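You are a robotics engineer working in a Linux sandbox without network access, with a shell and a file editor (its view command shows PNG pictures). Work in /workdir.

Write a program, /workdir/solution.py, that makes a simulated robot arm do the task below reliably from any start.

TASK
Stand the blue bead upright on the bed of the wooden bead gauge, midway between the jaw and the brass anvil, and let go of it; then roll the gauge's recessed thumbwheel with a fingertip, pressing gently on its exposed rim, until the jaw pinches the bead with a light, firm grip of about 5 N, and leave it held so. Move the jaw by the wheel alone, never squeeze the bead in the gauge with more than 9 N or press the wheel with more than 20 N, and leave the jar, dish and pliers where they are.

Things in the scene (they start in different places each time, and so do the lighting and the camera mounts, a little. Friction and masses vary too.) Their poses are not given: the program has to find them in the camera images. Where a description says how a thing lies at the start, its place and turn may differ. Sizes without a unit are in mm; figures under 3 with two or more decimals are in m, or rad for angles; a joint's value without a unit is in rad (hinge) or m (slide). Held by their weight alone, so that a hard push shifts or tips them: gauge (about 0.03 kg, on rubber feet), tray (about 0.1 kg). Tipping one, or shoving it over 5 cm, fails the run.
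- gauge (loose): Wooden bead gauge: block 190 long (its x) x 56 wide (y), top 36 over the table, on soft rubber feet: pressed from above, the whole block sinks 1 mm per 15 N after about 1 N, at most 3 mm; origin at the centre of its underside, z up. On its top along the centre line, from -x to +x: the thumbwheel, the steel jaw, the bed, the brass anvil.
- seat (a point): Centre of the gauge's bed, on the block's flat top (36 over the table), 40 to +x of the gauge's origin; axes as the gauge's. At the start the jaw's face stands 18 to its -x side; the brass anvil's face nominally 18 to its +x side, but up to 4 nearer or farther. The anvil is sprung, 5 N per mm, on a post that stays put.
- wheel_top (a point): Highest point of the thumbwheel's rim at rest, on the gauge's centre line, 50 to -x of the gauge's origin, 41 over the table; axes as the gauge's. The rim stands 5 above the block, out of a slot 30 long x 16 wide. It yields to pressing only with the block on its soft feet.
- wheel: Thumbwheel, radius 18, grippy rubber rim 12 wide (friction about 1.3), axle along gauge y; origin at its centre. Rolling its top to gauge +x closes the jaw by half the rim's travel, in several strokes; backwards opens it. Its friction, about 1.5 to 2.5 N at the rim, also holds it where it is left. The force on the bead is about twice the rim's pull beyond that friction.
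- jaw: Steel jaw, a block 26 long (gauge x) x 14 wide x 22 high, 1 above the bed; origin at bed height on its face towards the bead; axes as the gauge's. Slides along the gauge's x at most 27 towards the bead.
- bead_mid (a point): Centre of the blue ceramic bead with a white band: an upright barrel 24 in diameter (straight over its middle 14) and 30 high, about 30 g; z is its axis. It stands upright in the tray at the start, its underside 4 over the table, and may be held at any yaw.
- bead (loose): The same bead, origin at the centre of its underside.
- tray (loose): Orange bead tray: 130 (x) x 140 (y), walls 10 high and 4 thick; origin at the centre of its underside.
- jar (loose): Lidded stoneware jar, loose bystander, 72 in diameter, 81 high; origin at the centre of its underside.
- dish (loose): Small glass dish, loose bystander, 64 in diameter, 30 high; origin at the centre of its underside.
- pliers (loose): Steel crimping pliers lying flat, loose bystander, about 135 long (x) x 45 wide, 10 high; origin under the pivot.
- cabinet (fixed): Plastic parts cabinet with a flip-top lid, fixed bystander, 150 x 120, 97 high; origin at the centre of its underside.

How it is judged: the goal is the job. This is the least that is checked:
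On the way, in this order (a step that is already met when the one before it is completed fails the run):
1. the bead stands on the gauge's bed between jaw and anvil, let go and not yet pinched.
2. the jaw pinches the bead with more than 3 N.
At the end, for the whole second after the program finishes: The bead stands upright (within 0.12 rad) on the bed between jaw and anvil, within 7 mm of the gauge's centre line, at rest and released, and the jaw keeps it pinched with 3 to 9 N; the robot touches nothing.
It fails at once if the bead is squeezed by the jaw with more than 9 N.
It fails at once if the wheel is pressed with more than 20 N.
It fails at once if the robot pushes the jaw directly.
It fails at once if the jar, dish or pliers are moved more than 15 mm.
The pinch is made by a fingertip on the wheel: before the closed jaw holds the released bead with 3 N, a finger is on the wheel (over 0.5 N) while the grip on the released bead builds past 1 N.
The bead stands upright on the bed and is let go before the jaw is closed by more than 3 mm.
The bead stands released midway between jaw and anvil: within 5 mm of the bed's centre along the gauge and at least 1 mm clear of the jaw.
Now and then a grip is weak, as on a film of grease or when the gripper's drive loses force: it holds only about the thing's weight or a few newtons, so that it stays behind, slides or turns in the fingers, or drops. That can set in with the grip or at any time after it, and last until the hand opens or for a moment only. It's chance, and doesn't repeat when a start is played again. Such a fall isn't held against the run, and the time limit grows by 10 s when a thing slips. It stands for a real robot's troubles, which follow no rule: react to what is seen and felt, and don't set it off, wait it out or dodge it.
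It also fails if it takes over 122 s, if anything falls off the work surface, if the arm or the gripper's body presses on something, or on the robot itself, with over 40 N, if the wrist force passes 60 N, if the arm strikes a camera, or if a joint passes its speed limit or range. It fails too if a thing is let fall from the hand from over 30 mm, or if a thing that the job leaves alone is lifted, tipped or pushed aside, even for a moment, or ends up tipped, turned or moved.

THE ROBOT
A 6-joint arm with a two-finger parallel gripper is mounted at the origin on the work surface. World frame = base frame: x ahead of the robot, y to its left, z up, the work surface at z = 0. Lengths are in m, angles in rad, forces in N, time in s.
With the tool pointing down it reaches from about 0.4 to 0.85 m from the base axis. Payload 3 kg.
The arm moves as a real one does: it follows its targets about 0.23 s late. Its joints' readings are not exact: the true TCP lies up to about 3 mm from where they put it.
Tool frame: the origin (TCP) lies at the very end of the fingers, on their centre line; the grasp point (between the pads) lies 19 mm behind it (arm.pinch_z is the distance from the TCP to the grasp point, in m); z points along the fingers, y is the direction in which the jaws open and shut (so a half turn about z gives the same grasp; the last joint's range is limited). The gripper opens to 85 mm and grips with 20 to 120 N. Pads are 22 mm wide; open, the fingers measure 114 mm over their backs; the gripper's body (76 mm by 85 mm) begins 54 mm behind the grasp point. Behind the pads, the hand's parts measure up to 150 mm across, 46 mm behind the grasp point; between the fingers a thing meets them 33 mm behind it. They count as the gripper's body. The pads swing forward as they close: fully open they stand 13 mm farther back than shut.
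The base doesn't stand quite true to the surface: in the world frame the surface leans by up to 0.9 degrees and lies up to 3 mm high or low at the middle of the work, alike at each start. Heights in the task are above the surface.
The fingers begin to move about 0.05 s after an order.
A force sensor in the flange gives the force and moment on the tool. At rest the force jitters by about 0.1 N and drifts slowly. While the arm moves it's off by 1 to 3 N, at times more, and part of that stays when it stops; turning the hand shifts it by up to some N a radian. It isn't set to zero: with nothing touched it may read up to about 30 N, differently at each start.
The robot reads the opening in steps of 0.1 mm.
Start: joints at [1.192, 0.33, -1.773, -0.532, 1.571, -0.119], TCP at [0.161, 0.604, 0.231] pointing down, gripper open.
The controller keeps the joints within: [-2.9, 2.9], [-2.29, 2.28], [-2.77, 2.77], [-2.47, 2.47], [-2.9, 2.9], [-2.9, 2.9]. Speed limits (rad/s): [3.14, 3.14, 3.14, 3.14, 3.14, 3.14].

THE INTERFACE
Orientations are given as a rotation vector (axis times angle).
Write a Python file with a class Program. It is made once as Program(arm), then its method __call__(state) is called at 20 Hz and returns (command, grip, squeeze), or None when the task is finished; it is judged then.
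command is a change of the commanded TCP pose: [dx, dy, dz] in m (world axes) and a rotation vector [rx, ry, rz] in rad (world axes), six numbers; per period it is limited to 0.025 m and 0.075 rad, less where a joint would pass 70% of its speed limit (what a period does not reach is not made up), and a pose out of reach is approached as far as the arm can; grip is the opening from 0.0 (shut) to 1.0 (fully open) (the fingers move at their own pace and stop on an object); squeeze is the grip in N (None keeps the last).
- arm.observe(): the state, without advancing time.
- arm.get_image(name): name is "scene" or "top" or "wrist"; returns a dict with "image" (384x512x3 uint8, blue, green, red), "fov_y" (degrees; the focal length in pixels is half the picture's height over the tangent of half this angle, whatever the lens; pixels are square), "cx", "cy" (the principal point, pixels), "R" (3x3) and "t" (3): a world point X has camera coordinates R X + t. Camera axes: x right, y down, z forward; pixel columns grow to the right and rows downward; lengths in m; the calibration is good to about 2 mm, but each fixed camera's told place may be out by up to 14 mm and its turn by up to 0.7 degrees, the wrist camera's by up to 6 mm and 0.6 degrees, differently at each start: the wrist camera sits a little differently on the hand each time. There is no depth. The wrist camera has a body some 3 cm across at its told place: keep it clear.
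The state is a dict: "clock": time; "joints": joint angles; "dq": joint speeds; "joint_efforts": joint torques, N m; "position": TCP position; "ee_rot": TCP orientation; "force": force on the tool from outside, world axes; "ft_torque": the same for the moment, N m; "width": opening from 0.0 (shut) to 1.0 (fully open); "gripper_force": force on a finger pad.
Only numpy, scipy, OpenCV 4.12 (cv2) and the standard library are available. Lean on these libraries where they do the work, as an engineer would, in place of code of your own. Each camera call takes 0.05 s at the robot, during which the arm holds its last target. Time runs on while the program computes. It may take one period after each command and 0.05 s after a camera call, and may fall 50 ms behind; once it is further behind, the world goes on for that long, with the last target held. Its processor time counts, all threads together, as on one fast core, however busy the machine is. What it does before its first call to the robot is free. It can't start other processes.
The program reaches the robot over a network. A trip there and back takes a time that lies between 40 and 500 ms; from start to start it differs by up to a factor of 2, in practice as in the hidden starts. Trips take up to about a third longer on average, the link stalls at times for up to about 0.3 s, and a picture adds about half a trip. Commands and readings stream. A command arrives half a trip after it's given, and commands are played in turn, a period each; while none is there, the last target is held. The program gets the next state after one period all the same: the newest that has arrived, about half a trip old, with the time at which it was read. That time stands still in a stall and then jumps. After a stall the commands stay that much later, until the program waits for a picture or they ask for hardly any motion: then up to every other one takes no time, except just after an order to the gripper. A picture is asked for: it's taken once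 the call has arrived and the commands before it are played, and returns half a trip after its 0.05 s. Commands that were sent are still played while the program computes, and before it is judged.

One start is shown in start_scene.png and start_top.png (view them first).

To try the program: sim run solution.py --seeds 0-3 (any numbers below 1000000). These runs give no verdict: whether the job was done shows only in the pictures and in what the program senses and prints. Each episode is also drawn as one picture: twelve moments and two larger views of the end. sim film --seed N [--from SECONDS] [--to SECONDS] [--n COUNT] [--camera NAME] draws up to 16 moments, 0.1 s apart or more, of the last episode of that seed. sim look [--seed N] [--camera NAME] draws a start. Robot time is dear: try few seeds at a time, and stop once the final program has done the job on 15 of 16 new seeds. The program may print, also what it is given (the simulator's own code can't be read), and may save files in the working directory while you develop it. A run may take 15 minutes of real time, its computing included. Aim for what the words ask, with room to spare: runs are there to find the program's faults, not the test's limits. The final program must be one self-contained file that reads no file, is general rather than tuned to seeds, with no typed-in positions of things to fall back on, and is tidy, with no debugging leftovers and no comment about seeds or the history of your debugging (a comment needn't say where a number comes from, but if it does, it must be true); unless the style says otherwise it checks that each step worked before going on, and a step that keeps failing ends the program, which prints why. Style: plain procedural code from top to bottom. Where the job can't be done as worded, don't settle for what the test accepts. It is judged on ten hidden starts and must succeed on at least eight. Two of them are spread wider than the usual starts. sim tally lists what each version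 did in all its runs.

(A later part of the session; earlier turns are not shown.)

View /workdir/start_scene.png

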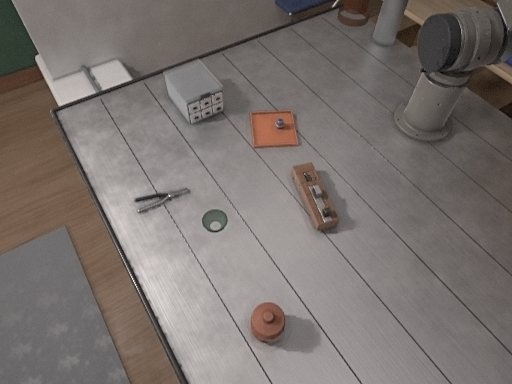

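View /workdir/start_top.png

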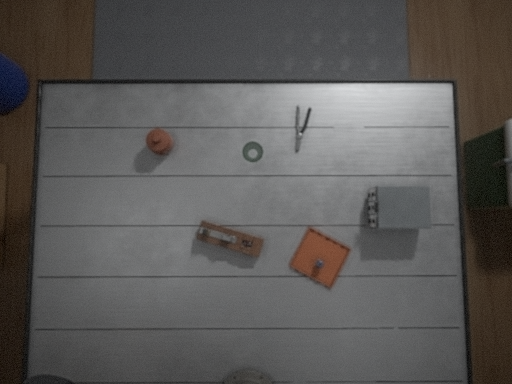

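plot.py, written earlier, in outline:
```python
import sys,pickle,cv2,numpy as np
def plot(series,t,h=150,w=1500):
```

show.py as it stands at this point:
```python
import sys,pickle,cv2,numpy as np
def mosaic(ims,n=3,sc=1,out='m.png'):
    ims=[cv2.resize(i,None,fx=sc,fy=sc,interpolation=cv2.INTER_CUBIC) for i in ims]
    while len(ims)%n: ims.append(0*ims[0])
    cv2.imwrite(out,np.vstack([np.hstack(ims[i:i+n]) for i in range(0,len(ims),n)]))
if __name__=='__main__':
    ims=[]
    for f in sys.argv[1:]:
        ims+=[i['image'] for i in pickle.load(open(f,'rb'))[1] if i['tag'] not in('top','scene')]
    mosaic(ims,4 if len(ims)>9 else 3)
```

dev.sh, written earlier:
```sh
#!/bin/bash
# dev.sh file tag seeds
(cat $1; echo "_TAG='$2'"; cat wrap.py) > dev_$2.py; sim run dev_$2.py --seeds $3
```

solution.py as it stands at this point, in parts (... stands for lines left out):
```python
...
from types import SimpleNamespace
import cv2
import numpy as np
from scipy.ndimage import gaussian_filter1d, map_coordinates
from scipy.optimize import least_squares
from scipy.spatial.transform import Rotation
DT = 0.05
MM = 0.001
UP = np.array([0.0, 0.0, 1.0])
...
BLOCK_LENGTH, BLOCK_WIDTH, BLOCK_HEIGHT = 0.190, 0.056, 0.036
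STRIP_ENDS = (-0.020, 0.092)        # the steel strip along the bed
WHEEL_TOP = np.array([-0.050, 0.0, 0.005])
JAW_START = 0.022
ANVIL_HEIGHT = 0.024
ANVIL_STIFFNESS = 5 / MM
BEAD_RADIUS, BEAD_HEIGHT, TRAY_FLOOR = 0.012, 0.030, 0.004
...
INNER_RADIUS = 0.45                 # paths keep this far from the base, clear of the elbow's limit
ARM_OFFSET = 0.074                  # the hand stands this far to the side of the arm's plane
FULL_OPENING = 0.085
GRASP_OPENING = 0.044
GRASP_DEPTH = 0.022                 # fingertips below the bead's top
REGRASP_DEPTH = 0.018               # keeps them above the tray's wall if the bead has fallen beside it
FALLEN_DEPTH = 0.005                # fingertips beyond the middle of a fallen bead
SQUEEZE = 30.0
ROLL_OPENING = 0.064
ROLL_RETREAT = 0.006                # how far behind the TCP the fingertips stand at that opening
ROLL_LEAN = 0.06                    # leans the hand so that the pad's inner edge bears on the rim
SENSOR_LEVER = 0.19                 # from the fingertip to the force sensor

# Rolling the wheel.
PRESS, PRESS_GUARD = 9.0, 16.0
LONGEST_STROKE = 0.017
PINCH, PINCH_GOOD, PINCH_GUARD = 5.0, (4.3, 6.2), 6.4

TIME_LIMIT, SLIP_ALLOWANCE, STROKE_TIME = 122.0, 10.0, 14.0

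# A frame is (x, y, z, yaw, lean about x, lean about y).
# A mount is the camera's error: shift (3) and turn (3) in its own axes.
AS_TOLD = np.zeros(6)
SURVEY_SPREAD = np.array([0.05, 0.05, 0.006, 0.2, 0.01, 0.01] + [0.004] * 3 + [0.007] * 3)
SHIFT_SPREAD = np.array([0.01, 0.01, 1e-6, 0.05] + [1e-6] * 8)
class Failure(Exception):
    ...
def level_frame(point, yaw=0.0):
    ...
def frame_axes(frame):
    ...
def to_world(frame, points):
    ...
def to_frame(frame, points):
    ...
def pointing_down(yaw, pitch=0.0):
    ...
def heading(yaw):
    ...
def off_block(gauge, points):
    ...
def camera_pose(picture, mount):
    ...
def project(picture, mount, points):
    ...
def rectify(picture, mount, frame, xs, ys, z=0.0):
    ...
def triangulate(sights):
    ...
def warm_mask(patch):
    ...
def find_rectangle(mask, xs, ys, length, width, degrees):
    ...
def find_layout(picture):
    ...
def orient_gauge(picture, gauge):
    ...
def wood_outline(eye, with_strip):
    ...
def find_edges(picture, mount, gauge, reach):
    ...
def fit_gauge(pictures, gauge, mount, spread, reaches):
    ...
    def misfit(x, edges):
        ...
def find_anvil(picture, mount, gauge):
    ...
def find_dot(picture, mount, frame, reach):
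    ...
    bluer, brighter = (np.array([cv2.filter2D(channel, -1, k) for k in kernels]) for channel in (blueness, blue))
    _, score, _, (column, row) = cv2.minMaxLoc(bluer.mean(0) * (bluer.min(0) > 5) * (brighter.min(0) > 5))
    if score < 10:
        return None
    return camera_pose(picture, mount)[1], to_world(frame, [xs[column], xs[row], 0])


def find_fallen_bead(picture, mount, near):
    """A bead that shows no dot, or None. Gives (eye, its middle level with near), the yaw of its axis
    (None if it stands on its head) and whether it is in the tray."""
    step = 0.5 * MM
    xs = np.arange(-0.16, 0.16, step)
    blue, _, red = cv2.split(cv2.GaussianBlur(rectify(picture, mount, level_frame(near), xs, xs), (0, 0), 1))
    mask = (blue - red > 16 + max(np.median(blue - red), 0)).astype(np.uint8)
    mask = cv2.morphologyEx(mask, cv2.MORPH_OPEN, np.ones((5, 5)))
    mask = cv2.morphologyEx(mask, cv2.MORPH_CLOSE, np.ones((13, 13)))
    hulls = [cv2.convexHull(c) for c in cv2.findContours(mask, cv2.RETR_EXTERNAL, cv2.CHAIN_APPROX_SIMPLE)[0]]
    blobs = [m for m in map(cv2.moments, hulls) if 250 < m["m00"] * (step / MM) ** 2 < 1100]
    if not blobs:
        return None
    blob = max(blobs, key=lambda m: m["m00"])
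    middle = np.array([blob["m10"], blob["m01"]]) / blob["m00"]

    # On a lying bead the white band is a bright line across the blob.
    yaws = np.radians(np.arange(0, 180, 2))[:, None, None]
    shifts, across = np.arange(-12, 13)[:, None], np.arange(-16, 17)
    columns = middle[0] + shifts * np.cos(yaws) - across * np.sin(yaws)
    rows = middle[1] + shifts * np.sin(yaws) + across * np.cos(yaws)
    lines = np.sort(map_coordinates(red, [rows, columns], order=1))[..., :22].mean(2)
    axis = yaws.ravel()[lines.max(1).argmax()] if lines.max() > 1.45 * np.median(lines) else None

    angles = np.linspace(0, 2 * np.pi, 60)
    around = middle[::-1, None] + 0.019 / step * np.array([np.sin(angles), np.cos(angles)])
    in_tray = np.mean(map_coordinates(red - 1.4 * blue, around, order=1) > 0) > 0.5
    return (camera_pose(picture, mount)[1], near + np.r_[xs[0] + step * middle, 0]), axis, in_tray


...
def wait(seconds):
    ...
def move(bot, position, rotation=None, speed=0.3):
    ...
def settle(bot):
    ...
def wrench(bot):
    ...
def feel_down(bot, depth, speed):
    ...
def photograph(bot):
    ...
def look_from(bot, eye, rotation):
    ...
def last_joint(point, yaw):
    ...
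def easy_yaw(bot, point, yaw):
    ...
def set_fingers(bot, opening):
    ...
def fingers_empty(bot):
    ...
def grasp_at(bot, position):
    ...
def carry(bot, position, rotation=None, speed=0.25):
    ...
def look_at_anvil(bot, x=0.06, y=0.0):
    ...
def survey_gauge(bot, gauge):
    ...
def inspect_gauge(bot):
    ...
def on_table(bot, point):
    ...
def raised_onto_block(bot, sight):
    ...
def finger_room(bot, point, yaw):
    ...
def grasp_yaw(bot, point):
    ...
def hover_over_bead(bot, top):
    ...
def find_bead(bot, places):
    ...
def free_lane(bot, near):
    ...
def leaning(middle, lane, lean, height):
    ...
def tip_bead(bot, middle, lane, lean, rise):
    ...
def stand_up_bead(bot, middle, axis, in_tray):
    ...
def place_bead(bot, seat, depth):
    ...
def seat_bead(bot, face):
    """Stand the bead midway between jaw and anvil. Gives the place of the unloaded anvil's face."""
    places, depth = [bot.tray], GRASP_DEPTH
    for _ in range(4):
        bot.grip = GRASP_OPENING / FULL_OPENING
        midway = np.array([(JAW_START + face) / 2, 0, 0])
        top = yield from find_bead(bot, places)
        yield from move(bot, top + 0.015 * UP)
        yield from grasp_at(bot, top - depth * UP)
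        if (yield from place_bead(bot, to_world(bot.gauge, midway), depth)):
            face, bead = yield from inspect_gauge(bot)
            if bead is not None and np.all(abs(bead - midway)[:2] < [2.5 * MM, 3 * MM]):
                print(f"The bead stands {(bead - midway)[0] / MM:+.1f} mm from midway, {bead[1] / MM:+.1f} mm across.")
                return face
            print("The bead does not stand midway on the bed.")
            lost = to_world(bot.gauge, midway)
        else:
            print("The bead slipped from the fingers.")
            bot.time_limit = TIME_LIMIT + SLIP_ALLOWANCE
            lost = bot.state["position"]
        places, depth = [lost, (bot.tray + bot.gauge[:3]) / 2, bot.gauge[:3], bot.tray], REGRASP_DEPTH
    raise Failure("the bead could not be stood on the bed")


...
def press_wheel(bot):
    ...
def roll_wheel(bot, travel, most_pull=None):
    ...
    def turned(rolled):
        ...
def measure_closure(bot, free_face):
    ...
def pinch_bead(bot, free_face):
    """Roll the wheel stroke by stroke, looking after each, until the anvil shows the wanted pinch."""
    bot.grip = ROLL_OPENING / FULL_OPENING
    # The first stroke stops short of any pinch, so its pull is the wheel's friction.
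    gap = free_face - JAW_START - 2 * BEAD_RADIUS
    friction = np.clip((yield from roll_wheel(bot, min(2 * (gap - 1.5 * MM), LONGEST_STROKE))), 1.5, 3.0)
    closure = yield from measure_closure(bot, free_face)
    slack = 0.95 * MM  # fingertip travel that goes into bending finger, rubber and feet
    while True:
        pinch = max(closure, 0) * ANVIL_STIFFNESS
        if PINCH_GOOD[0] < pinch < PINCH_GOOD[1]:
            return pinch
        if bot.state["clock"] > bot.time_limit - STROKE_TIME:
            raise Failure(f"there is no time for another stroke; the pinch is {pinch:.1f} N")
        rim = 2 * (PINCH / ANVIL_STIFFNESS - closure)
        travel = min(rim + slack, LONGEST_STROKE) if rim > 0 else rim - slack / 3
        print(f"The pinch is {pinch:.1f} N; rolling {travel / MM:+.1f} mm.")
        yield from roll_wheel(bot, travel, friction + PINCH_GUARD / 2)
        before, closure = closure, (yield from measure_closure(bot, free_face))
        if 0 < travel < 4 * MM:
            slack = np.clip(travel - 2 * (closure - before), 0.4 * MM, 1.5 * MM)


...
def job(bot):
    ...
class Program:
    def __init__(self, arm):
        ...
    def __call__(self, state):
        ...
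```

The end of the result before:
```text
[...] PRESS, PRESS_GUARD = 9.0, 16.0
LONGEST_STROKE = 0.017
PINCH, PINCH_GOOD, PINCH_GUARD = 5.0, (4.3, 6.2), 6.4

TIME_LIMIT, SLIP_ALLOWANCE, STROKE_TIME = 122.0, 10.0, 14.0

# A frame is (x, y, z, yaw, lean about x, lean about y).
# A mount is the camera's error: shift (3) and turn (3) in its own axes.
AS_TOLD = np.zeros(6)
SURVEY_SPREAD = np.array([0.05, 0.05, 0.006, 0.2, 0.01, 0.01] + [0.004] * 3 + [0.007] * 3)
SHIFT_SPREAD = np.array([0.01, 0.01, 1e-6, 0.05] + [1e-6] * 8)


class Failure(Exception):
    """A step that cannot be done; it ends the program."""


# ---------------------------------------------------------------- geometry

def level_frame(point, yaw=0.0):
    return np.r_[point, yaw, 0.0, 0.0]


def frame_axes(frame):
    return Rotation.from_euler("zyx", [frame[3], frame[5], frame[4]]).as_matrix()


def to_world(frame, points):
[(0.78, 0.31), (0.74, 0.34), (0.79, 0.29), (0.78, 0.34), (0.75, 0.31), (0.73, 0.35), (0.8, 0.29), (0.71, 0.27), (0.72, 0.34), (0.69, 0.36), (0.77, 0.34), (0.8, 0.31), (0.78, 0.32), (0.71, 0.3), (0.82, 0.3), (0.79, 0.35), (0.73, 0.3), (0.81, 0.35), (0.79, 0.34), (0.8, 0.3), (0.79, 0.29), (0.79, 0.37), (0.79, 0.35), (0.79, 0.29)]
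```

```bash
cd /workdir; cat > h1.py <<'E'

_roll = roll_wheel
def roll_wheel(bot, travel, most_pull=None):
    global INNER_RADIUS
    INNER_RADIUS = 0.9
    g = _roll(bot, travel, most_pull); next(g); INNER_RADIUS = 0.45
    yield
    return (yield from g)
_mc = measure_closure
_hi = [True]
def measure_closure(bot, f):
    global PINCH, PINCH_GOOD, PINCH_GUARD
    c = yield from _mc(bot, f); print('closure', c, bot.yaw - bot.gauge[3], bot.state['clock'])
    if _hi[0] and c > 0.00128: _hi[0] = False
    PINCH, PINCH_GOOD, PINCH_GUARD = (7.0, (9, 9), 8.0) if _hi[0] else (5.0, (4.3, 6.2), 6.4)
    return c
E
cat drop.py > h2.py; cat >> h2.py <<'E'
_tip = tip_bead
_t = [0]
def tip_bead(bot, middle, lane, lean, rise):
    _t[0] += 1; print('tip', lean, rise, bot.state['clock'])
    return (yield from _tip(bot, middle, lane, -lean if _t[0] == 1 else lean, rise))
_fb = find_bead
def find_bead(bot, places):
    try: return (yield from _fb(bot, places))
    except Failure as f:
        print('again', f, bot.state['clock']); return (yield from _fb(bot, [bot.position]))
E
cat > h3.py <<'E'

_carry = carry
_n = [0]
def carry(bot, position, rotation=None, speed=0.25):
    _n[0] += 1
    if _n[0] == 1:
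        bot.grip = 26 / 85
        yield from wait(0.2)
        for k, _ in enumerate(_carry(bot, position, rotation, speed)):
            if k == 9: bot.grip = 0.0
            yield
        return not fingers_empty(bot)
    return (yield from _carry(bot, position, rotation, speed))
def pinch_bead(bot, face):
    yield
    return 0
E
cat > h4.py <<'E'

_ph = photograph
_d = [0]
def photograph(bot):
    if bot.grip == 0 and not _d[0]:
        _d[0] = 1
        yield from wait(0.4); bot.grip = 26 / 85; yield from wait(0.2); bot.grip = 0.0; yield from wait(0.3)
    return (yield from _ph(bot))
def pinch_bead(bot, face):
    yield
    return 0
E
for i in 1 2 3 4; do cat solution.py h$i.py > t$i.py; done
./dev.sh t1.py h1 214; ./dev.sh t2.py h2 219;  ./dev.sh t3.py h3 202; ./dev.sh t4.py h4 14-15
```

```text
seed 214: ran (118.04 s, 0.56 s of it while the program computed)
  peaks (forces smoothed over 0.04 s; joint_speed as a share of its limit): {'wrist_N': 11.56, 'joint_speed': 0.48}
  printed:
    The bead stands +0.3 mm from midway, -0.6 mm across.
    closure -0.0018822150296045198 3.1427953244148408 52.55
    The pinch is 0.0 N; rolling +7.5 mm.
    closure 0.000604950737802968 3.141832972809192 65.7917
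    The pinch is 3.0 N; rolling +2.5 mm.
    closure 0.0008593952159908283 3.1419227353800974 78.4917
    The pinch is 4.3 N; rolling +2.6 mm.
    closure 0.0008695103656820545 3.142186136191995 90.9333
    The pinch is 4.3 N; rolling +2.6 mm.
    closure 0.0008793320986780623 3.141778442862872 103.825
    The pinch is 4.4 N; rolling +2.5 mm.
    closure 0.0009092787989824179 3.141656641799695 116.4
    Stopped: there is no time for another stroke; the pinch is 4.5 N.
    d/r_h1_8784.pkl
seed 214 drawn, picture: /workdir/pics/film_24_214.png
1 run
seed 219: ran (94.49 s, 0.86 s of it while the program computed)
  peaks (forces smoothed over 0.04 s; joint_speed as a share of its limit): {'wrist_N': 8.35, 'joint_speed': 0.44}
  printed:
    DROP 0.41761913607078893
    The bead slipped from the fingers.
    The bead has fallen over; standing it up.
    tip 1 0.002999999999999999 38.1667
    again the bead does not stand upright under the hand 50.25
    The bead has fallen over; standing it up.
    tip 1 -0.002999999999999999 59.9583
    tip 1 0.002999999999999999 70.25
    The bead stands -1.1 mm from midway, +0.8 mm across.
    Done: the jaw holds the bead with about 0.0 N.
    d/r_h2_6144.pkl
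seed 219 drawn, picture: /workdir/pics/film_25_219.png
1 run
seed 202: ran (42.84 s, 0.57 s of it while the program computed)
  peaks (forces smoothed over 0.04 s; joint_speed as a share of its limit): {'wrist_N': 10.44, 'joint_speed': 0.44}
  printed:
    The bead slipped from the fingers.
    The bead stands +0.3 mm from midway, +1.3 mm across.
    Done: the jaw holds the bead with about 0.0 N.
    d/r_h3_8911.pkl
seed 202 drawn, picture: /workdir/pics/film_26_202.png
1 run
seed 14: ran (45.38 s, 0.5 s of it while the program computed)
  peaks (forces smoothed over 0.04 s; joint_speed as a share of its limit): {'wrist_N': 8.66, 'joint_speed': 0.45}
  printed:
    The bead slipped from the fingers.
    The bead stands -0.6 mm from midway, +0.7 mm across.
    Done: the jaw holds the bead with about 0.0 N.
    d/r_h4_0805.pkl
seed 15: ran (42.77 s, 0.53 s of it while the program computed)
  peaks (forces smoothed over 0.04 s; joint_speed as a share of its limit): {'wrist_N': 7.65, 'joint_speed': 0.45}
  printed:
    The bead slipped from the fingers.
    The bead stands -0.7 mm from midway, +0.9 mm across.
    Done: the jaw holds the bead with about 0.0 N.
    d/r_h4_4467.pkl
seed 14 drawn, picture: /workdir/pics/film_28_14.png
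seed 15 drawn, picture: /workdir/pics/film_28_15.png
2 run
```

```bash
cd /workdir; cat > a14.py <<'E'
from solution import *
import pickle,sys
from plot import plot
S=[];a=sys.argv[1:]
for i in range(0,len(a),3):
    f,t0,t1=a[i],float(a[i+1]),float(a[i+2])
    log,ims,v=pickle.load(open(f,'rb')); L=[l for l in log if t0<l['clock']<t1]
    F=np.array([l['force'] for l in L])@frame_axes(v['gauge']); M=np.array([l['ft_torque'] for l in L])@frame_axes(v['gauge']); F-=F[:10].mean(0); M-=M[:10].mean(0)
    q=np.array([l['joints'][5] for l in L])*32
    S.append(plot([('q5 mm',[q]),('Fz',[F[:,2]]),('-Fx,My',[-F[:,0],M[:,1]/.19])],np.array([l['clock'] for l in L]),200))
cv2.imwrite('m.png',np.vstack(S))
E
python3 a14.py d/r_h1_8784.pkl 55.5 78 d/r_h1_8784.pkl 81.5 104
```

View /workdir/m.png

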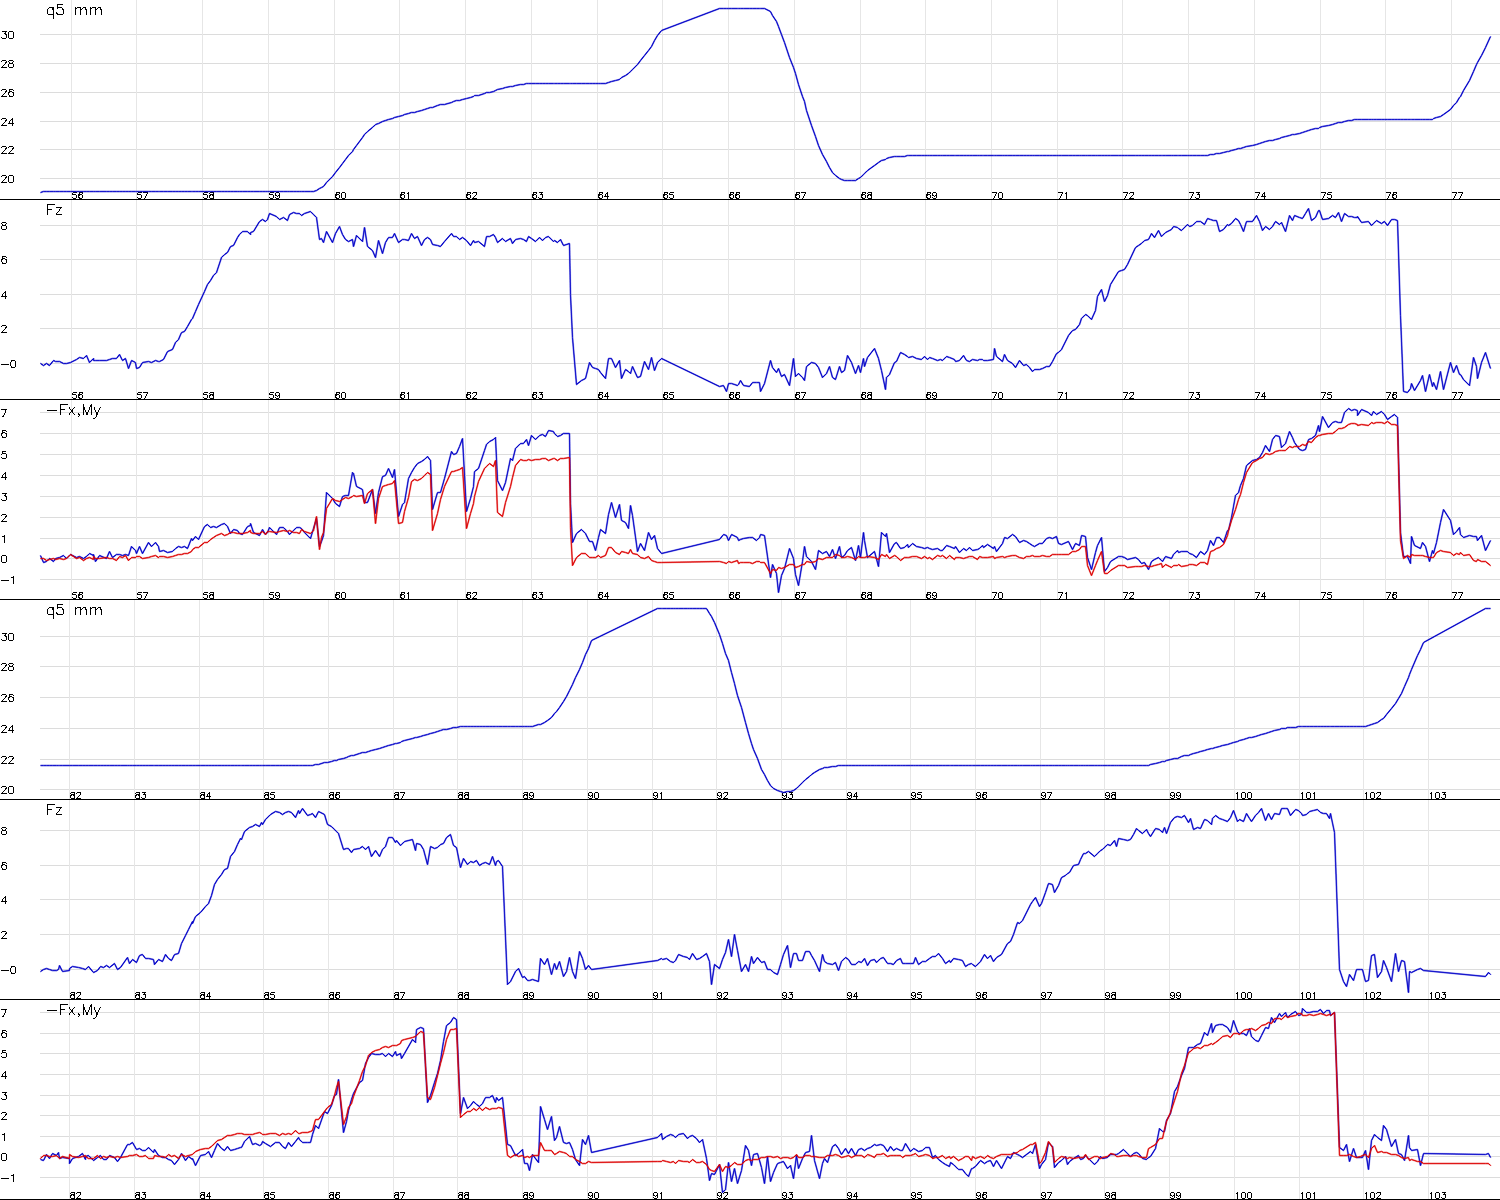

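```bash
cd /workdir; python3 - <<'E'
s=open('solution.py').read()
def rep(a,b):
    global s
    assert a in s,a; s=s.replace(a,b)
rep('''        if 0 < travel < 4 * MM:
''','''        if travel > 0 and closure - before < 0.06 * MM and LEAST_PINCH < closure * ANVIL_STIFFNESS < PINCH:
            print("The wheel springs back: its friction holds no more than this.")
            return closure * ANVIL_STIFFNESS
        if 0 < travel < 4 * MM:
''')
rep("PINCH, PINCH_GOOD, PINCH_GUARD = 5.0, (4.3, 6.2), 6.4\n","PINCH, PINCH_GOOD, PINCH_GUARD = 5.0, (4.3, 6.2), 6.4\nLEAST_PINCH = 3.3                   # will do only if the wheel cannot hold more\n")
open('solution.py','w').write(s)
E
sim run solution.py --seeds 300-307
```

```text
seed 300: ran (71.95 s, 0.33 s of it while the program computed)
  peaks (forces smoothed over 0.04 s; joint_speed as a share of its limit): {'wrist_N': 11.81, 'joint_speed': 0.47}
  printed:
    The bead stands -0.8 mm from midway, +0.8 mm across.
    The pinch is 0.0 N; rolling +7.5 mm.
    The pinch is 3.3 N; rolling +1.6 mm.
    Done: the jaw holds the bead with about 4.5 N.
seed 301: ran (16.32 s, 0.37 s of it while the program computed)
  peaks (forces smoothed over 0.04 s; joint_speed as a share of its limit): {'wrist_N': 1.0, 'joint_speed': 0.44}
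  printed:
    Stopped: the bead is not to be seen.
seed 302: ran (76.18 s, 0.42 s of it while the program computed)
  peaks (forces smoothed over 0.04 s; joint_speed as a share of its limit): {'wrist_N': 11.62, 'joint_speed': 0.44}
  printed:
    The bead stands -1.2 mm from midway, +1.0 mm across.
    The pinch is 0.0 N; rolling +15.8 mm.
    The pinch is 2.0 N; rolling +2.1 mm.
    Done: the jaw holds the bead with about 4.8 N.
seed 303: ran (75.85 s, 0.38 s of it while the program computed)
  peaks (forces smoothed over 0.04 s; joint_speed as a share of its limit): {'wrist_N': 13.11, 'joint_speed': 0.43}
  printed:
    The bead stands -0.8 mm from midway, +0.1 mm across.
    The pinch is 0.0 N; rolling +10.9 mm.
    The pinch is 2.2 N; rolling +2.1 mm.
    Done: the jaw holds the bead with about 5.0 N.
seed 304: ran (79.28 s, 0.46 s of it while the program computed)
  peaks (forces smoothed over 0.04 s; joint_speed as a share of its limit): {'wrist_N': 11.11, 'joint_speed': 0.49}
  printed:
    The bead stands -0.1 mm from midway, +0.6 mm across.
    The pinch is 0.0 N; rolling +12.8 mm.
    The pinch is 2.6 N; rolling +1.9 mm.
    Done: the jaw holds the bead with about 5.4 N.
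seed 305: ran (72.36 s, 0.33 s of it while the program computed)
  peaks (forces smoothed over 0.04 s; joint_speed as a share of its limit): {'wrist_N': 11.72, 'joint_speed': 0.46}
  printed:
    The bead stands -0.9 mm from midway, +0.4 mm across.
    The pinch is 0.0 N; rolling +17.0 mm.
    The pinch is 1.0 N; rolling +2.6 mm.
    Done: the jaw holds the bead with about 4.8 N.
seed 306: ran (72.55 s, 0.31 s of it while the program computed)
  peaks (forces smoothed over 0.04 s; joint_speed as a share of its limit): {'wrist_N': 10.51, 'joint_speed': 0.45}
  printed:
    The bead stands -1.1 mm from midway, +0.7 mm across.
    The pinch is 0.0 N; rolling +8.1 mm.
    The pinch is 2.5 N; rolling +1.9 mm.
    Done: the jaw holds the bead with about 4.8 N.
seed 307: ran (77.12 s, 0.44 s of it while the program computed)
  peaks (forces smoothed over 0.04 s; joint_speed as a share of its limit): {'wrist_N': 12.58, 'joint_speed': 0.43}
  printed:
    The bead stands +0.2 mm from midway, +1.9 mm across.
    The pinch is 0.0 N; rolling +10.4 mm.
    The pinch is 2.8 N; rolling +1.8 mm.
    Done: the jaw holds the bead with about 4.9 N.
seed 300 drawn, picture: /workdir/pics/film_36_300.png
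seed 301 drawn, picture: /workdir/pics/film_36_301.png
seed 302 drawn, picture: /workdir/pics/film_36_302.png
seed 303 drawn, picture: /workdir/pics/film_36_303.png
seed 304 drawn, picture: /workdir/pics/film_36_304.png
seed 305 drawn, picture: /workdir/pics/film_36_305.png
seed 306 drawn, picture: /workdir/pics/film_36_306.png
seed 307 drawn, picture: /workdir/pics/film_36_307.png
8 run
```

```bash
cd /workdir; cp solution.py v5.py; (cat solution.py; printf 'def grasp_at(bot, p):\n    raise Failure("seen")\n    yield\n') > t.py; ./dev.sh t.py i 301; python3 -c "
from show import *
import glob
ims=pickle.load(open(glob.glob('d/r_i_*')[0],'rb'))[1]; mosaic([i['image'] for i in ims[1:]],3)"
```

View /workdir/m.png

```text
seed 301: ran (16.35 s, 0.4 s of it while the program computed)
  peaks (forces smoothed over 0.04 s; joint_speed as a share of its limit): {'wrist_N': 1.0, 'joint_speed': 0.44}
  printed:
    Stopped: the bead is not to be seen.
    d/r_i_3524.pkl
seed 301 drawn, picture: /workdir/pics/film_37_301.png
1 run
```

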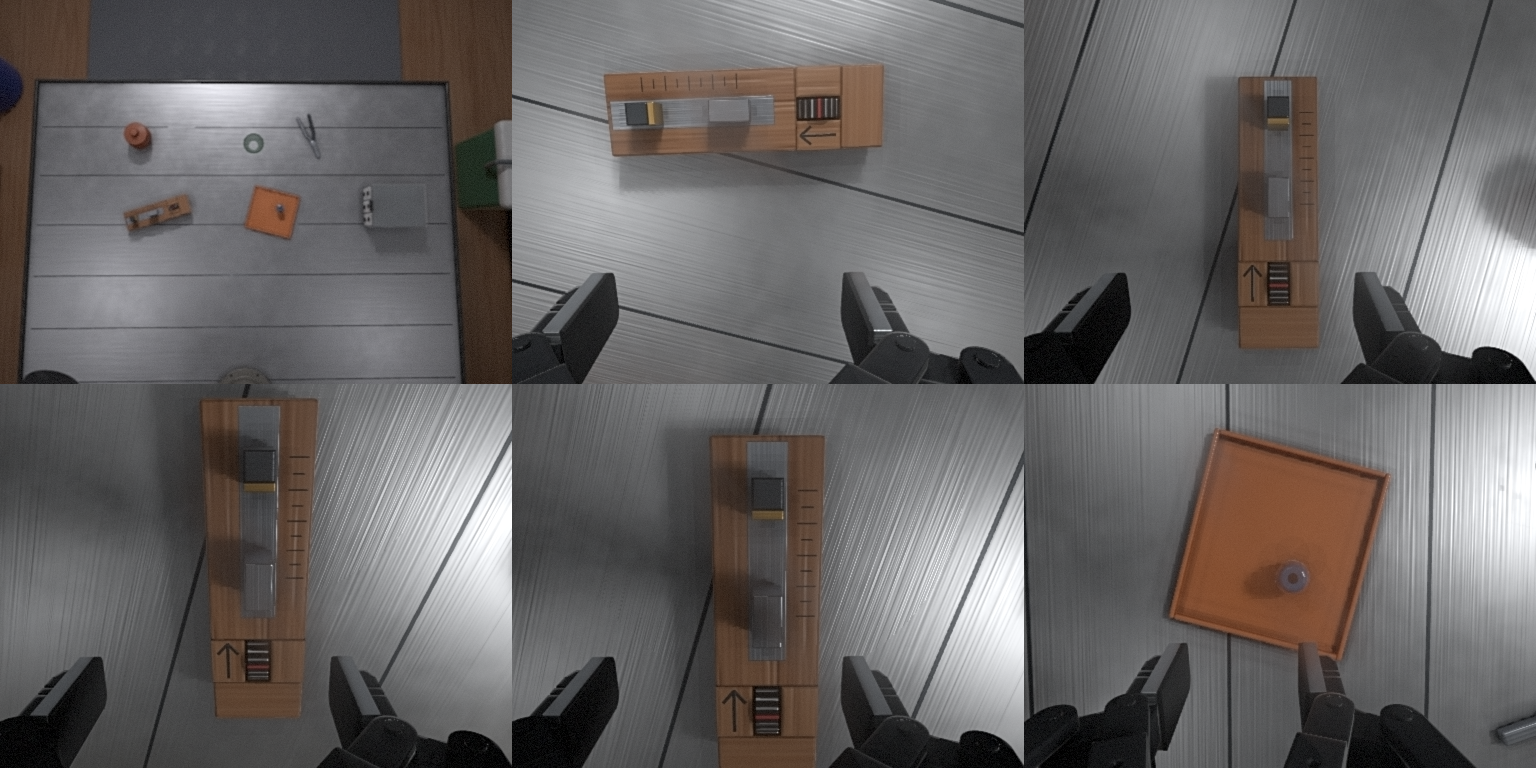

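```bash
cd /workdir; cat > a15.py <<'E'
from solution import *
from show import mosaic
import pickle,glob
np.set_printoptions(precision=1,suppress=True,linewidth=220)
im=pickle.load(open('d/r_i_3524.pkl','rb'))[1][-1]; I=im['image']; print(I[193,255:284:2].T)
mosaic([I[130:260,200:340]],1,5)
def sc(picture,mount,frame,reach,lo):
    step=.5*MM; xs = np.arange(-reach - 0.008, reach + 0.008, step)
    blue, _, red = cv2.split(rectify(picture, mount, frame, xs, xs))
    blueness = np.clip(blue - red, lo, 60)
    half = round(0.007 / step)
    x, y = np.meshgrid(*[np.arange(-half, half + 1) * step] * 2)
    dot = np.hypot(x, y) < 0.0035
    ring = ~dot & (np.hypot(x, y) < 0.007)
    quarters = [ring & (a * x > 0) & (b * y > 0) for a in (1, -1) for b in (1, -1)]
    kernels = [quarter / quarter.sum() - dot / dot.sum() for quarter in quarters]
    bluer, brighter = (np.array([cv2.filter2D(channel, -1, k) for k in kernels]) for channel in (blueness, blue))
    s=bluer.mean(0) * (bluer.min(0) > 4) * (brighter.min(0) > 4); _,b,_,c=cv2.minMaxLoc(s); cv2.circle(s,c,14,0,-1)
    return '%2.0f/%-2.0f'%(b,s.max())
for f in sorted(glob.glob('d/r_*')):
    log,ims,v=pickle.load(open(f,'rb')); m=v['mount'][:6]; r=''
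    for im in ims[5:16]:
        st=im['st']; p=st['position']; z=.066 if abs(p[:2]-v['gauge'][:2]).max()<.13 and p[2]<.1 else .033
        if .2<st['width']<.3: z=p[2]+.022
        near=np.r_[(p[:2]+camera_pose(im,m)[1][:2])/2,z]
        r+=sc(im,m,level_frame(near),.13,-50)+'  '
    print(f[4:11],r)
E
python3 a15.py
```

View /workdir/m.png

```text
[[ 56  67  80  80  74  48  46  48  48  64  79  81  85  85  88]
 [ 60  66  75  74  71  51  53  55  55  66  75  75  79  81  90]
 [ 85  83  87  85  85  70  74  77  75  83  88  86  89  94 112]]
a_2980. 15/0   27/0   34/0   31/0   18/0   22/20  41/0   41/0   41/0   
a_9530. 26/16  26/0   36/0   31/17  30/0   27/10  25/0   25/0   25/0   
b_3402. 17/17  25/0   32/0   32/0   31/13  44/0    0/0   45/33  43/0   14/0   47/39  
b_7370. 18/12  24/0   26/0   24/0   19/10  35/22  -0/0   35/27  34/21  11/7   32/30  
c_4765. 18/9   22/0   21/0   25/20  30/18  31/0   32/18  31/18  32/18  
c_6892. 18/14  22/0   29/0   15/13  33/13  33/14  33/15  32/17  32/17  
d_2097. 20/18  27/0   29/0   17/14  39/22  38/23  38/21  38/19  
d_3208. 13/0   22/-0  28/0   19/14  
d_7470. 20/18  24/0   33/0   23/21  37/20  37/26  36/18  37/18  
d_9528.  8/0   25/-0  22/0   14/0   23/7   25/8   25/13  25/10  25/11  
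e_1300. 15/0   26/-0  25/0   23/18  18/13  19/17  15/13   0/0   
e_3208. 20/15  23/0   27/0   29/25  33/21  26/20  20/15  
e_8666. 18/0   22/0   22/0   -0/0   17/15  21/16  -0/0   -0/0   
e_9528.  8/0   25/-0  22/0   12/0   11/0   
f_8666. 18/0   22/0   22/0   14/0   -0/0   13/10  
f_9528. 14/8   25/-0  22/0   12/0   18/12   8/0   
g_1300. 14/0   26/0   25/0   -0/0    0/-0   7/0   28/0   20/14  39/15  39/15  38/14  
g_4820. 17/10  23/0   17/0   15/0   18/11  19/10   9/0   22/0   14/13  29/17  28/10  
g_8117. 14/12  25/0   21/0   18/0   19/0   18/11  -0/0   
g_8666. 18/0   22/0   22/0   22/0   18/16  22/0    0/0   20/0   15/10  34/18  34/19  
h1_8784 11/-0  25/15  36/0   21/19  36/12  35/13  35/12  35/13  35/12  35/12  35/12  
h2_6144 21/18  24/-0  28/18  -0/-0   0/-0  12/8    0/0    0/0   -0/-0  11/7   20/0   
h3_8911 19/15  27/-0  27/0   26/-0  27/0   20/16  36/21  
h4_0805 18/11  20/0   16/0   20/6   -0/0   26/10  29/19  23/0   26/14  
h4_4467 -0/0   25/-0  19/0   -0/0   21/12  17/0   12/8   24/0   
i_3524. 11/11  17/0
```

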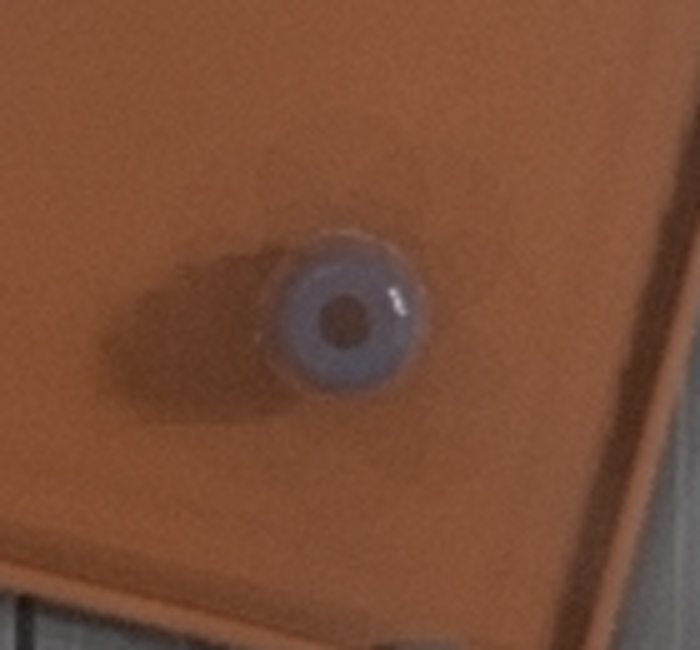

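```bash
cd /workdir; cat > a15.py <<'E'
from solution import *
import pickle,glob
def sc(picture,mount,frame,reach):
    step=.5*MM; xs = np.arange(-reach - 0.008, reach + 0.008, step)
    blue, _, red = cv2.split(cv2.GaussianBlur(rectify(picture, mount, frame, xs, xs),(0,0),.4*MM/step))
    half = round(0.0062 / step)
    r = np.hypot(*np.meshgrid(*[np.arange(-half, half + 1) * step] * 2))
    T=np.clip((r-.0028)/.0014,0,1).astype('f4'); M=(r<.0063).astype('f4')
    a,b=[np.nan_to_num(cv2.matchTemplate(c,T,cv2.TM_CCOEFF_NORMED,mask=M),posinf=0,neginf=0) for c in (blue-red,blue)]
    K=M*(T-T[M>0].mean()); amp=cv2.matchTemplate(blue-red,K/(K*K).sum(),cv2.TM_CCORR)
    s=(a+b)/2*(amp>8); _,bb,_,c=cv2.minMaxLoc(s); A=amp[c[1],c[0]]; cv2.circle(s,c,14,0,-1)
    return '%2.0f(%2.0f)/%-2.0f'%(bb*100,A,s.max()*100)
for f in sorted(glob.glob('d/r_*')):
    log,ims,v=pickle.load(open(f,'rb')); m=v['mount'][:6]; r=''
    for im in ims[5:17]:
        st=im['st']; p=st['position']; z=.066 if abs(p[:2]-v['gauge'][:2]).max()<.13 and p[2]<.1 else .033
        if .2<st['width']<.3: z=p[2]+.022
        near=np.r_[(p[:2]+camera_pose(im,m)[1][:2])/2,z]; fr=level_frame(near); reach=.13
        d=Rotation.from_rotvec(st['ee_rot']).apply(UP)
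        if d[2]>-.8:
            lane=np.arctan2(-d[1],-d[0]); fr=np.r_[p-.005*d-.008*UP+heading(lane)*.015,0,-np.pi/2,np.pi/2-lane]; reach=.015
        r+=('*' if reach<.1 else ' ')+('D' if find_dot(im,m,fr,reach) else '-')+sc(im,m,fr,reach)+' '
    print(f[4:11],r)
E
python3 a15.py
```

```text
a_2980.  -49(26)/48  D97(29)/40  D99(37)/43  D96(33)/43  D79(19)/43  D72(21)/49  D99(45)/45  D98(45)/48  D98(45)/49 
a_9530.  -45(19)/44  D97(29)/49  D99(39)/52  D97(33)/46  D93(32)/40  D95(29)/45  D95(27)/38  D95(27)/38  D95(27)/38 
b_3402.  -47(30)/45  D97(28)/44  D96(35)/44  D83(33)/45  D83(34)/45  D98(48)/49  -49(33)/40  D98(49)/49  D98(48)/49  -49(34)/42  D98(52)/52  D99(48)/51 
b_7370.  -51(35)/49  D97(27)/41  D90(28)/44  D84(25)/45  D96(20)/51  D98(38)/52  -48(26)/41  D99(37)/51  D98(37)/52  -48(27)/47  D81(35)/56  D98(36)/48 
c_4765.  -49(20)/48  D97(24)/40  D84(23)/46  D84(22)/53  D98(33)/49  D98(34)/49  D99(35)/49  D98(34)/49  D98(34)/48 
c_6892.  -49(21)/48  D96(24)/43  D94(31)/40  D90(14)/48  D98(36)/50  D98(36)/49  D99(35)/50  D98(35)/51  D98(35)/51 
d_2097.  -49(23)/49  D97(30)/44  D89(30)/45  D95(16)/47  D98(43)/49  D98(42)/49  D98(42)/49  D98(42)/50 
d_3208.  -48(20)/47  D97(24)/43  D94(31)/44  D94(16)/49 
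d_7470.  -49(28)/48  D97(26)/44  D98(35)/45  D78(23)/49  D98(40)/49  D98(40)/49  D99(40)/49  D98(40)/49 
d_9528.  -47(10)/45  D97(27)/43  D92(25)/42  D79(15)/45  D98(25)/48  D98(27)/47  D99(27)/49  D98(27)/47  D98(27)/47 
e_1300.  -47(30)/45  D97(29)/42  D87(26)/44  -52(30)/52  -49(14)/49  -53(19)/44  -45(29)/44  -42(25)/41 
e_3208.  -48(36)/48  D97(25)/46  D88(29)/46  -49(18)/47  -50(23)/46  -48(23)/46  -48(24)/47 
e_8666.  -52(29)/45  D97(24)/44  D88(23)/40  -51(12)/47  -49(18)/43  -51(20)/46  -45(12)/43  -44( 8)/40 
e_9528.  -47(10)/45  D97(27)/43  D89(23)/40  -44(12)/44  -52(14)/45 
f_8666.  -52(26)/45  D97(24)/44  D88(22)/40  -44(21)/40  -50(25)/45 *D96(22)/48 
f_9528.  -47( 9)/44  D97(27)/43  D89(24)/41  -44(17)/43  -62(10)/47 *D88(13)/0  
g_1300.  -47(29)/45  D97(29)/43  D86(26)/44  -47(10)/44  -39(14)/38 *D96(18)/25  D94(30)/36  D91(15)/45  D99(42)/49  D98(42)/49  D98(42)/50  D98(41)/46 
g_4820.  -49(20)/47  D98(25)/44  D90(18)/45  -48(28)/43  -47(11)/46  -46(18)/45 *D94(25)/43  D85(23)/0   D93(15)/47  D99(31)/48  D99(31)/55  D98(31)/54 
g_8117.  -48(16)/45  D96(27)/46  D97(23)/46  -46(13)/46  -47(18)/46  -48(15)/47  -46(34)/44 
g_8666.  -52(26)/45  D97(24)/44  D88(23)/40  -50(36)/50  -50(18)/47  -44(21)/42 *-46( 8)/38  D95(21)/0   D79(14)/48  D98(37)/52  D98(37)/52  D98(37)/52 
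h1_8784  -48(23)/45  D96(26)/46  D92(38)/46  D96(20)/41  D99(39)/64  D99(38)/47  D98(38)/47  D98(38)/47  D98(38)/47  D98(38)/47  D98(38)/47 
h2_6144  -52(30)/48  D98(26)/44  D90(31)/47  - 6(13)/-0  - 5(12)/-0 *D91(23)/0   - 0( 0)/0   --0( 0)/0   - 0( 0)/-0 *D91(22)/0   D89(21)/0   D85(12)/49 
h3_8911  -49(35)/47  D97(30)/49  D83(27)/53  D97(29)/56  D83(29)/52  D91(14)/48  D98(39)/48 
h4_0805  -46(21)/46  D97(22)/46  -77(18)/44  D98(22)/44  -43(20)/42  D95(28)/46  D98(32)/44  D76(25)/44  D91(29)/47 
h4_4467  -47(16)/45  D97(27)/45  D97(21)/43  -50(11)/47  D94(22)/49  D87(18)/42  D90(13)/44  D98(26)/47 
i_3524.  -51(24)/47  -96(18)/42
```

```bash
cd /workdir; python3 - <<'E'
s=open('solution.py').read()
def sub(a,b,new):
    global s
    i=s.index(a); j=s.index(b,i); s=s[:i]+new+s[j:]
def rep(a,b):
    global s
    assert a in s,a; s=s.replace(a,b)
sub("    blue, _, red = cv2.split(rectify(picture, mount, frame, xs, xs))","def find_fallen_bead",'''    blue, _, red = cv2.split(cv2.GaussianBlur(rectify(picture, mount, frame, xs, xs), (0, 0), 0.4 * MM / step))
    half = round(0.0062 / step)
    radius = np.hypot(*np.meshgrid(*[np.arange(-half, half + 1) * step] * 2)).astype(np.float32)
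    pattern, window = np.clip((radius - 0.0028) / 0.0014, 0, 1), np.float32(radius < 0.0063)
    # The ring is both bluer and brighter than the dot. Normalised matching is blind to haze on the lens.
    matches = [cv2.matchTemplate(c, pattern, cv2.TM_CCOEFF_NORMED, mask=window) for c in (blue - red, blue)]
    kernel = window * (pattern - np.average(pattern, weights=window))
    contrast = cv2.matchTemplate(blue - red, kernel / np.sum(kernel ** 2), cv2.TM_CCORR)
    _, score, _, (column, row) = cv2.minMaxLoc(np.where(contrast > 6, np.mean(matches, 0), 0))
    if score < 0.68:
        return None
    return camera_pose(picture, mount)[1], to_world(frame, [xs[column + half], xs[row + half], 0])


''')
rep("places, depth = [bot.tray], GRASP_DEPTH","places, depth = [bot.tray, bot.tray + [0, 0.05, 0]], GRASP_DEPTH")
open('solution.py','w').write(s)
E
cat > a16.py <<'E'
import solution as S, v5, pickle,glob,time,warnings
warnings.simplefilter('error')
from solution import *
d=[];T=0;n=0
for f in sorted(glob.glob('d/r_[c-i]*')):
    log,ims,v=pickle.load(open(f,'rb')); m=v['mount'][:6]; r=''
    for im in ims[5:]:
        st=im['st']; p=st['position']; e=camera_pose(im,m)[1]
        if .2<st['width']<.3: fr,reach=level_frame(p+.02*UP),.016
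        elif abs(p[2]-.08)<.008 and off_block(v['gauge'],e)<0: fr,reach=level_frame(to_world(v['gauge'],[.042,0,.03])),.016
        elif p[2]>.12: fr,reach=level_frame(np.r_[e[:2],.03]),.13
        elif p[2]>.04: fr,reach=level_frame(p-.02*UP),.02
        else: r+=' * '; continue
        t=time.process_time(); a=S.find_dot(im,m,fr,reach); T+=time.process_time()-t; n+=1; b=v5.find_dot(im,m,fr,reach)
        r+=' %.2f'%(np.linalg.norm(a[1]-b[1])*1e3) if a and b else ' NEW' if a else ' OLD' if b else ' -'
    print(f[4:11],r)
print(T/n)
E
python3 a16.py
```

```text
c_4765.  - 0.00 0.30 0.47 0.15 0.15 0.21 0.15 0.15
Exception ignored in: <_io.FileIO name='d/r_c_4765.pkl' mode='rb' closefd=True>
Traceback (most recent call last):
  File "/workdir/a16.py", line 6, in <module>
    log,ims,v=pickle.load(open(f,'rb')); m=v['mount'][:6]; r=''
ResourceWarning: unclosed file <_io.BufferedReader name='d/r_c_4765.pkl'>
Exception ignored in: <_io.FileIO name='d/r_c_6892.pkl' mode='rb' closefd=True>
Traceback (most recent call last):
  File "/workdir/a16.py", line 6, in <module>
    log,ims,v=pickle.load(open(f,'rb')); m=v['mount'][:6]; r=''
ResourceWarning: unclosed file <_io.BufferedReader name='d/r_c_6892.pkl'>
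Traceback (most recent call last):
  File "/workdir/a16.py", line 14, in <module>
    t=time.process_time(); a=S.find_dot(im,m,fr,reach); T+=time.process_time()-t; n+=1; b=v5.find_dot(im,m,fr,reach)
                             ~~~~~~~~~~^^^^^^^^^^^^^^^
  File "/workdir/solution.py", line 256, in find_dot
    _, score, _, (column, row) = cv2.minMaxLoc(np.where(contrast > 6, np.mean(matches, 0), 0))
                                                                      ~~~~~~~^^^^^^^^^^^^
RuntimeWarning: invalid value encountered in reduce
```

```bash
cd /workdir; python3 - <<'E'
s=open('solution.py').read()
s=s.replace("    kernel = window * (pattern","    match = np.nan_to_num(matches, posinf=0, neginf=0).mean(0)\n    kernel = window * (pattern").replace("np.where(contrast > 6, np.mean(matches, 0), 0)","match * (contrast > 6)")
open('solution.py','w').write(s)
E
sed -i "s/simplefilter('error')/simplefilter('error',RuntimeWarning)/" a16.py; python3 a16.py
```

```text
c_4765.  - 0.00 0.30 0.47 0.15 0.15 0.21 0.15 0.15
c_6892.  - 0.00 0.47 0.47 0.15 0.15 0.15 0.15 0.15
d_2097.  - 0.00 0.47 0.21 0.15 0.15 0.00 0.15
d_3208.  - 0.50 0.45 0.15
d_7470.  - 0.00 0.34 0.34 0.15 0.21 0.15 0.21
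d_9528.  - 0.71 0.21 0.62 0.00 0.00 0.00 0.15 0.21
e_1300.  - 0.00 0.75 - - - - -
e_3208.  - 0.00 0.62 - - - -
e_8666.  - 0.50 0.54 - - - - -
e_9528.  - 0.50 0.21 - -
f_8666.  - 0.00 0.54 - - * 
f_9528.  - 0.50 0.21 - - * 
g_1300.  - 0.00 0.75 - - *  0.30 0.42 0.15 0.15 0.15 0.15
g_4820.  - 0.50 0.47 - - - *  0.54 0.15 0.15 0.15 0.00 0.00
g_8117.  - 0.00 0.21 - - - -
g_8666.  - 0.00 0.64 - - - *  0.34 0.90 0.15 0.15 0.15 0.15
h1_8784  - 0.00 0.45 0.30 0.15 0.15 0.15 0.15 0.15 0.15 0.15
h2_6144  - 0.00 0.45 - - *  - - - *  0.45 0.15 0.00
h3_8911  - 0.50 0.76 0.50 0.75 0.30 0.15
h4_0805  - 0.50 NEW 0.42 - 0.00 0.15 0.15 0.34
h4_4467  - 0.50 0.00 - 0.00 0.54 0.34 0.00
i_3524.  - NEW
0.048799830405714194
```

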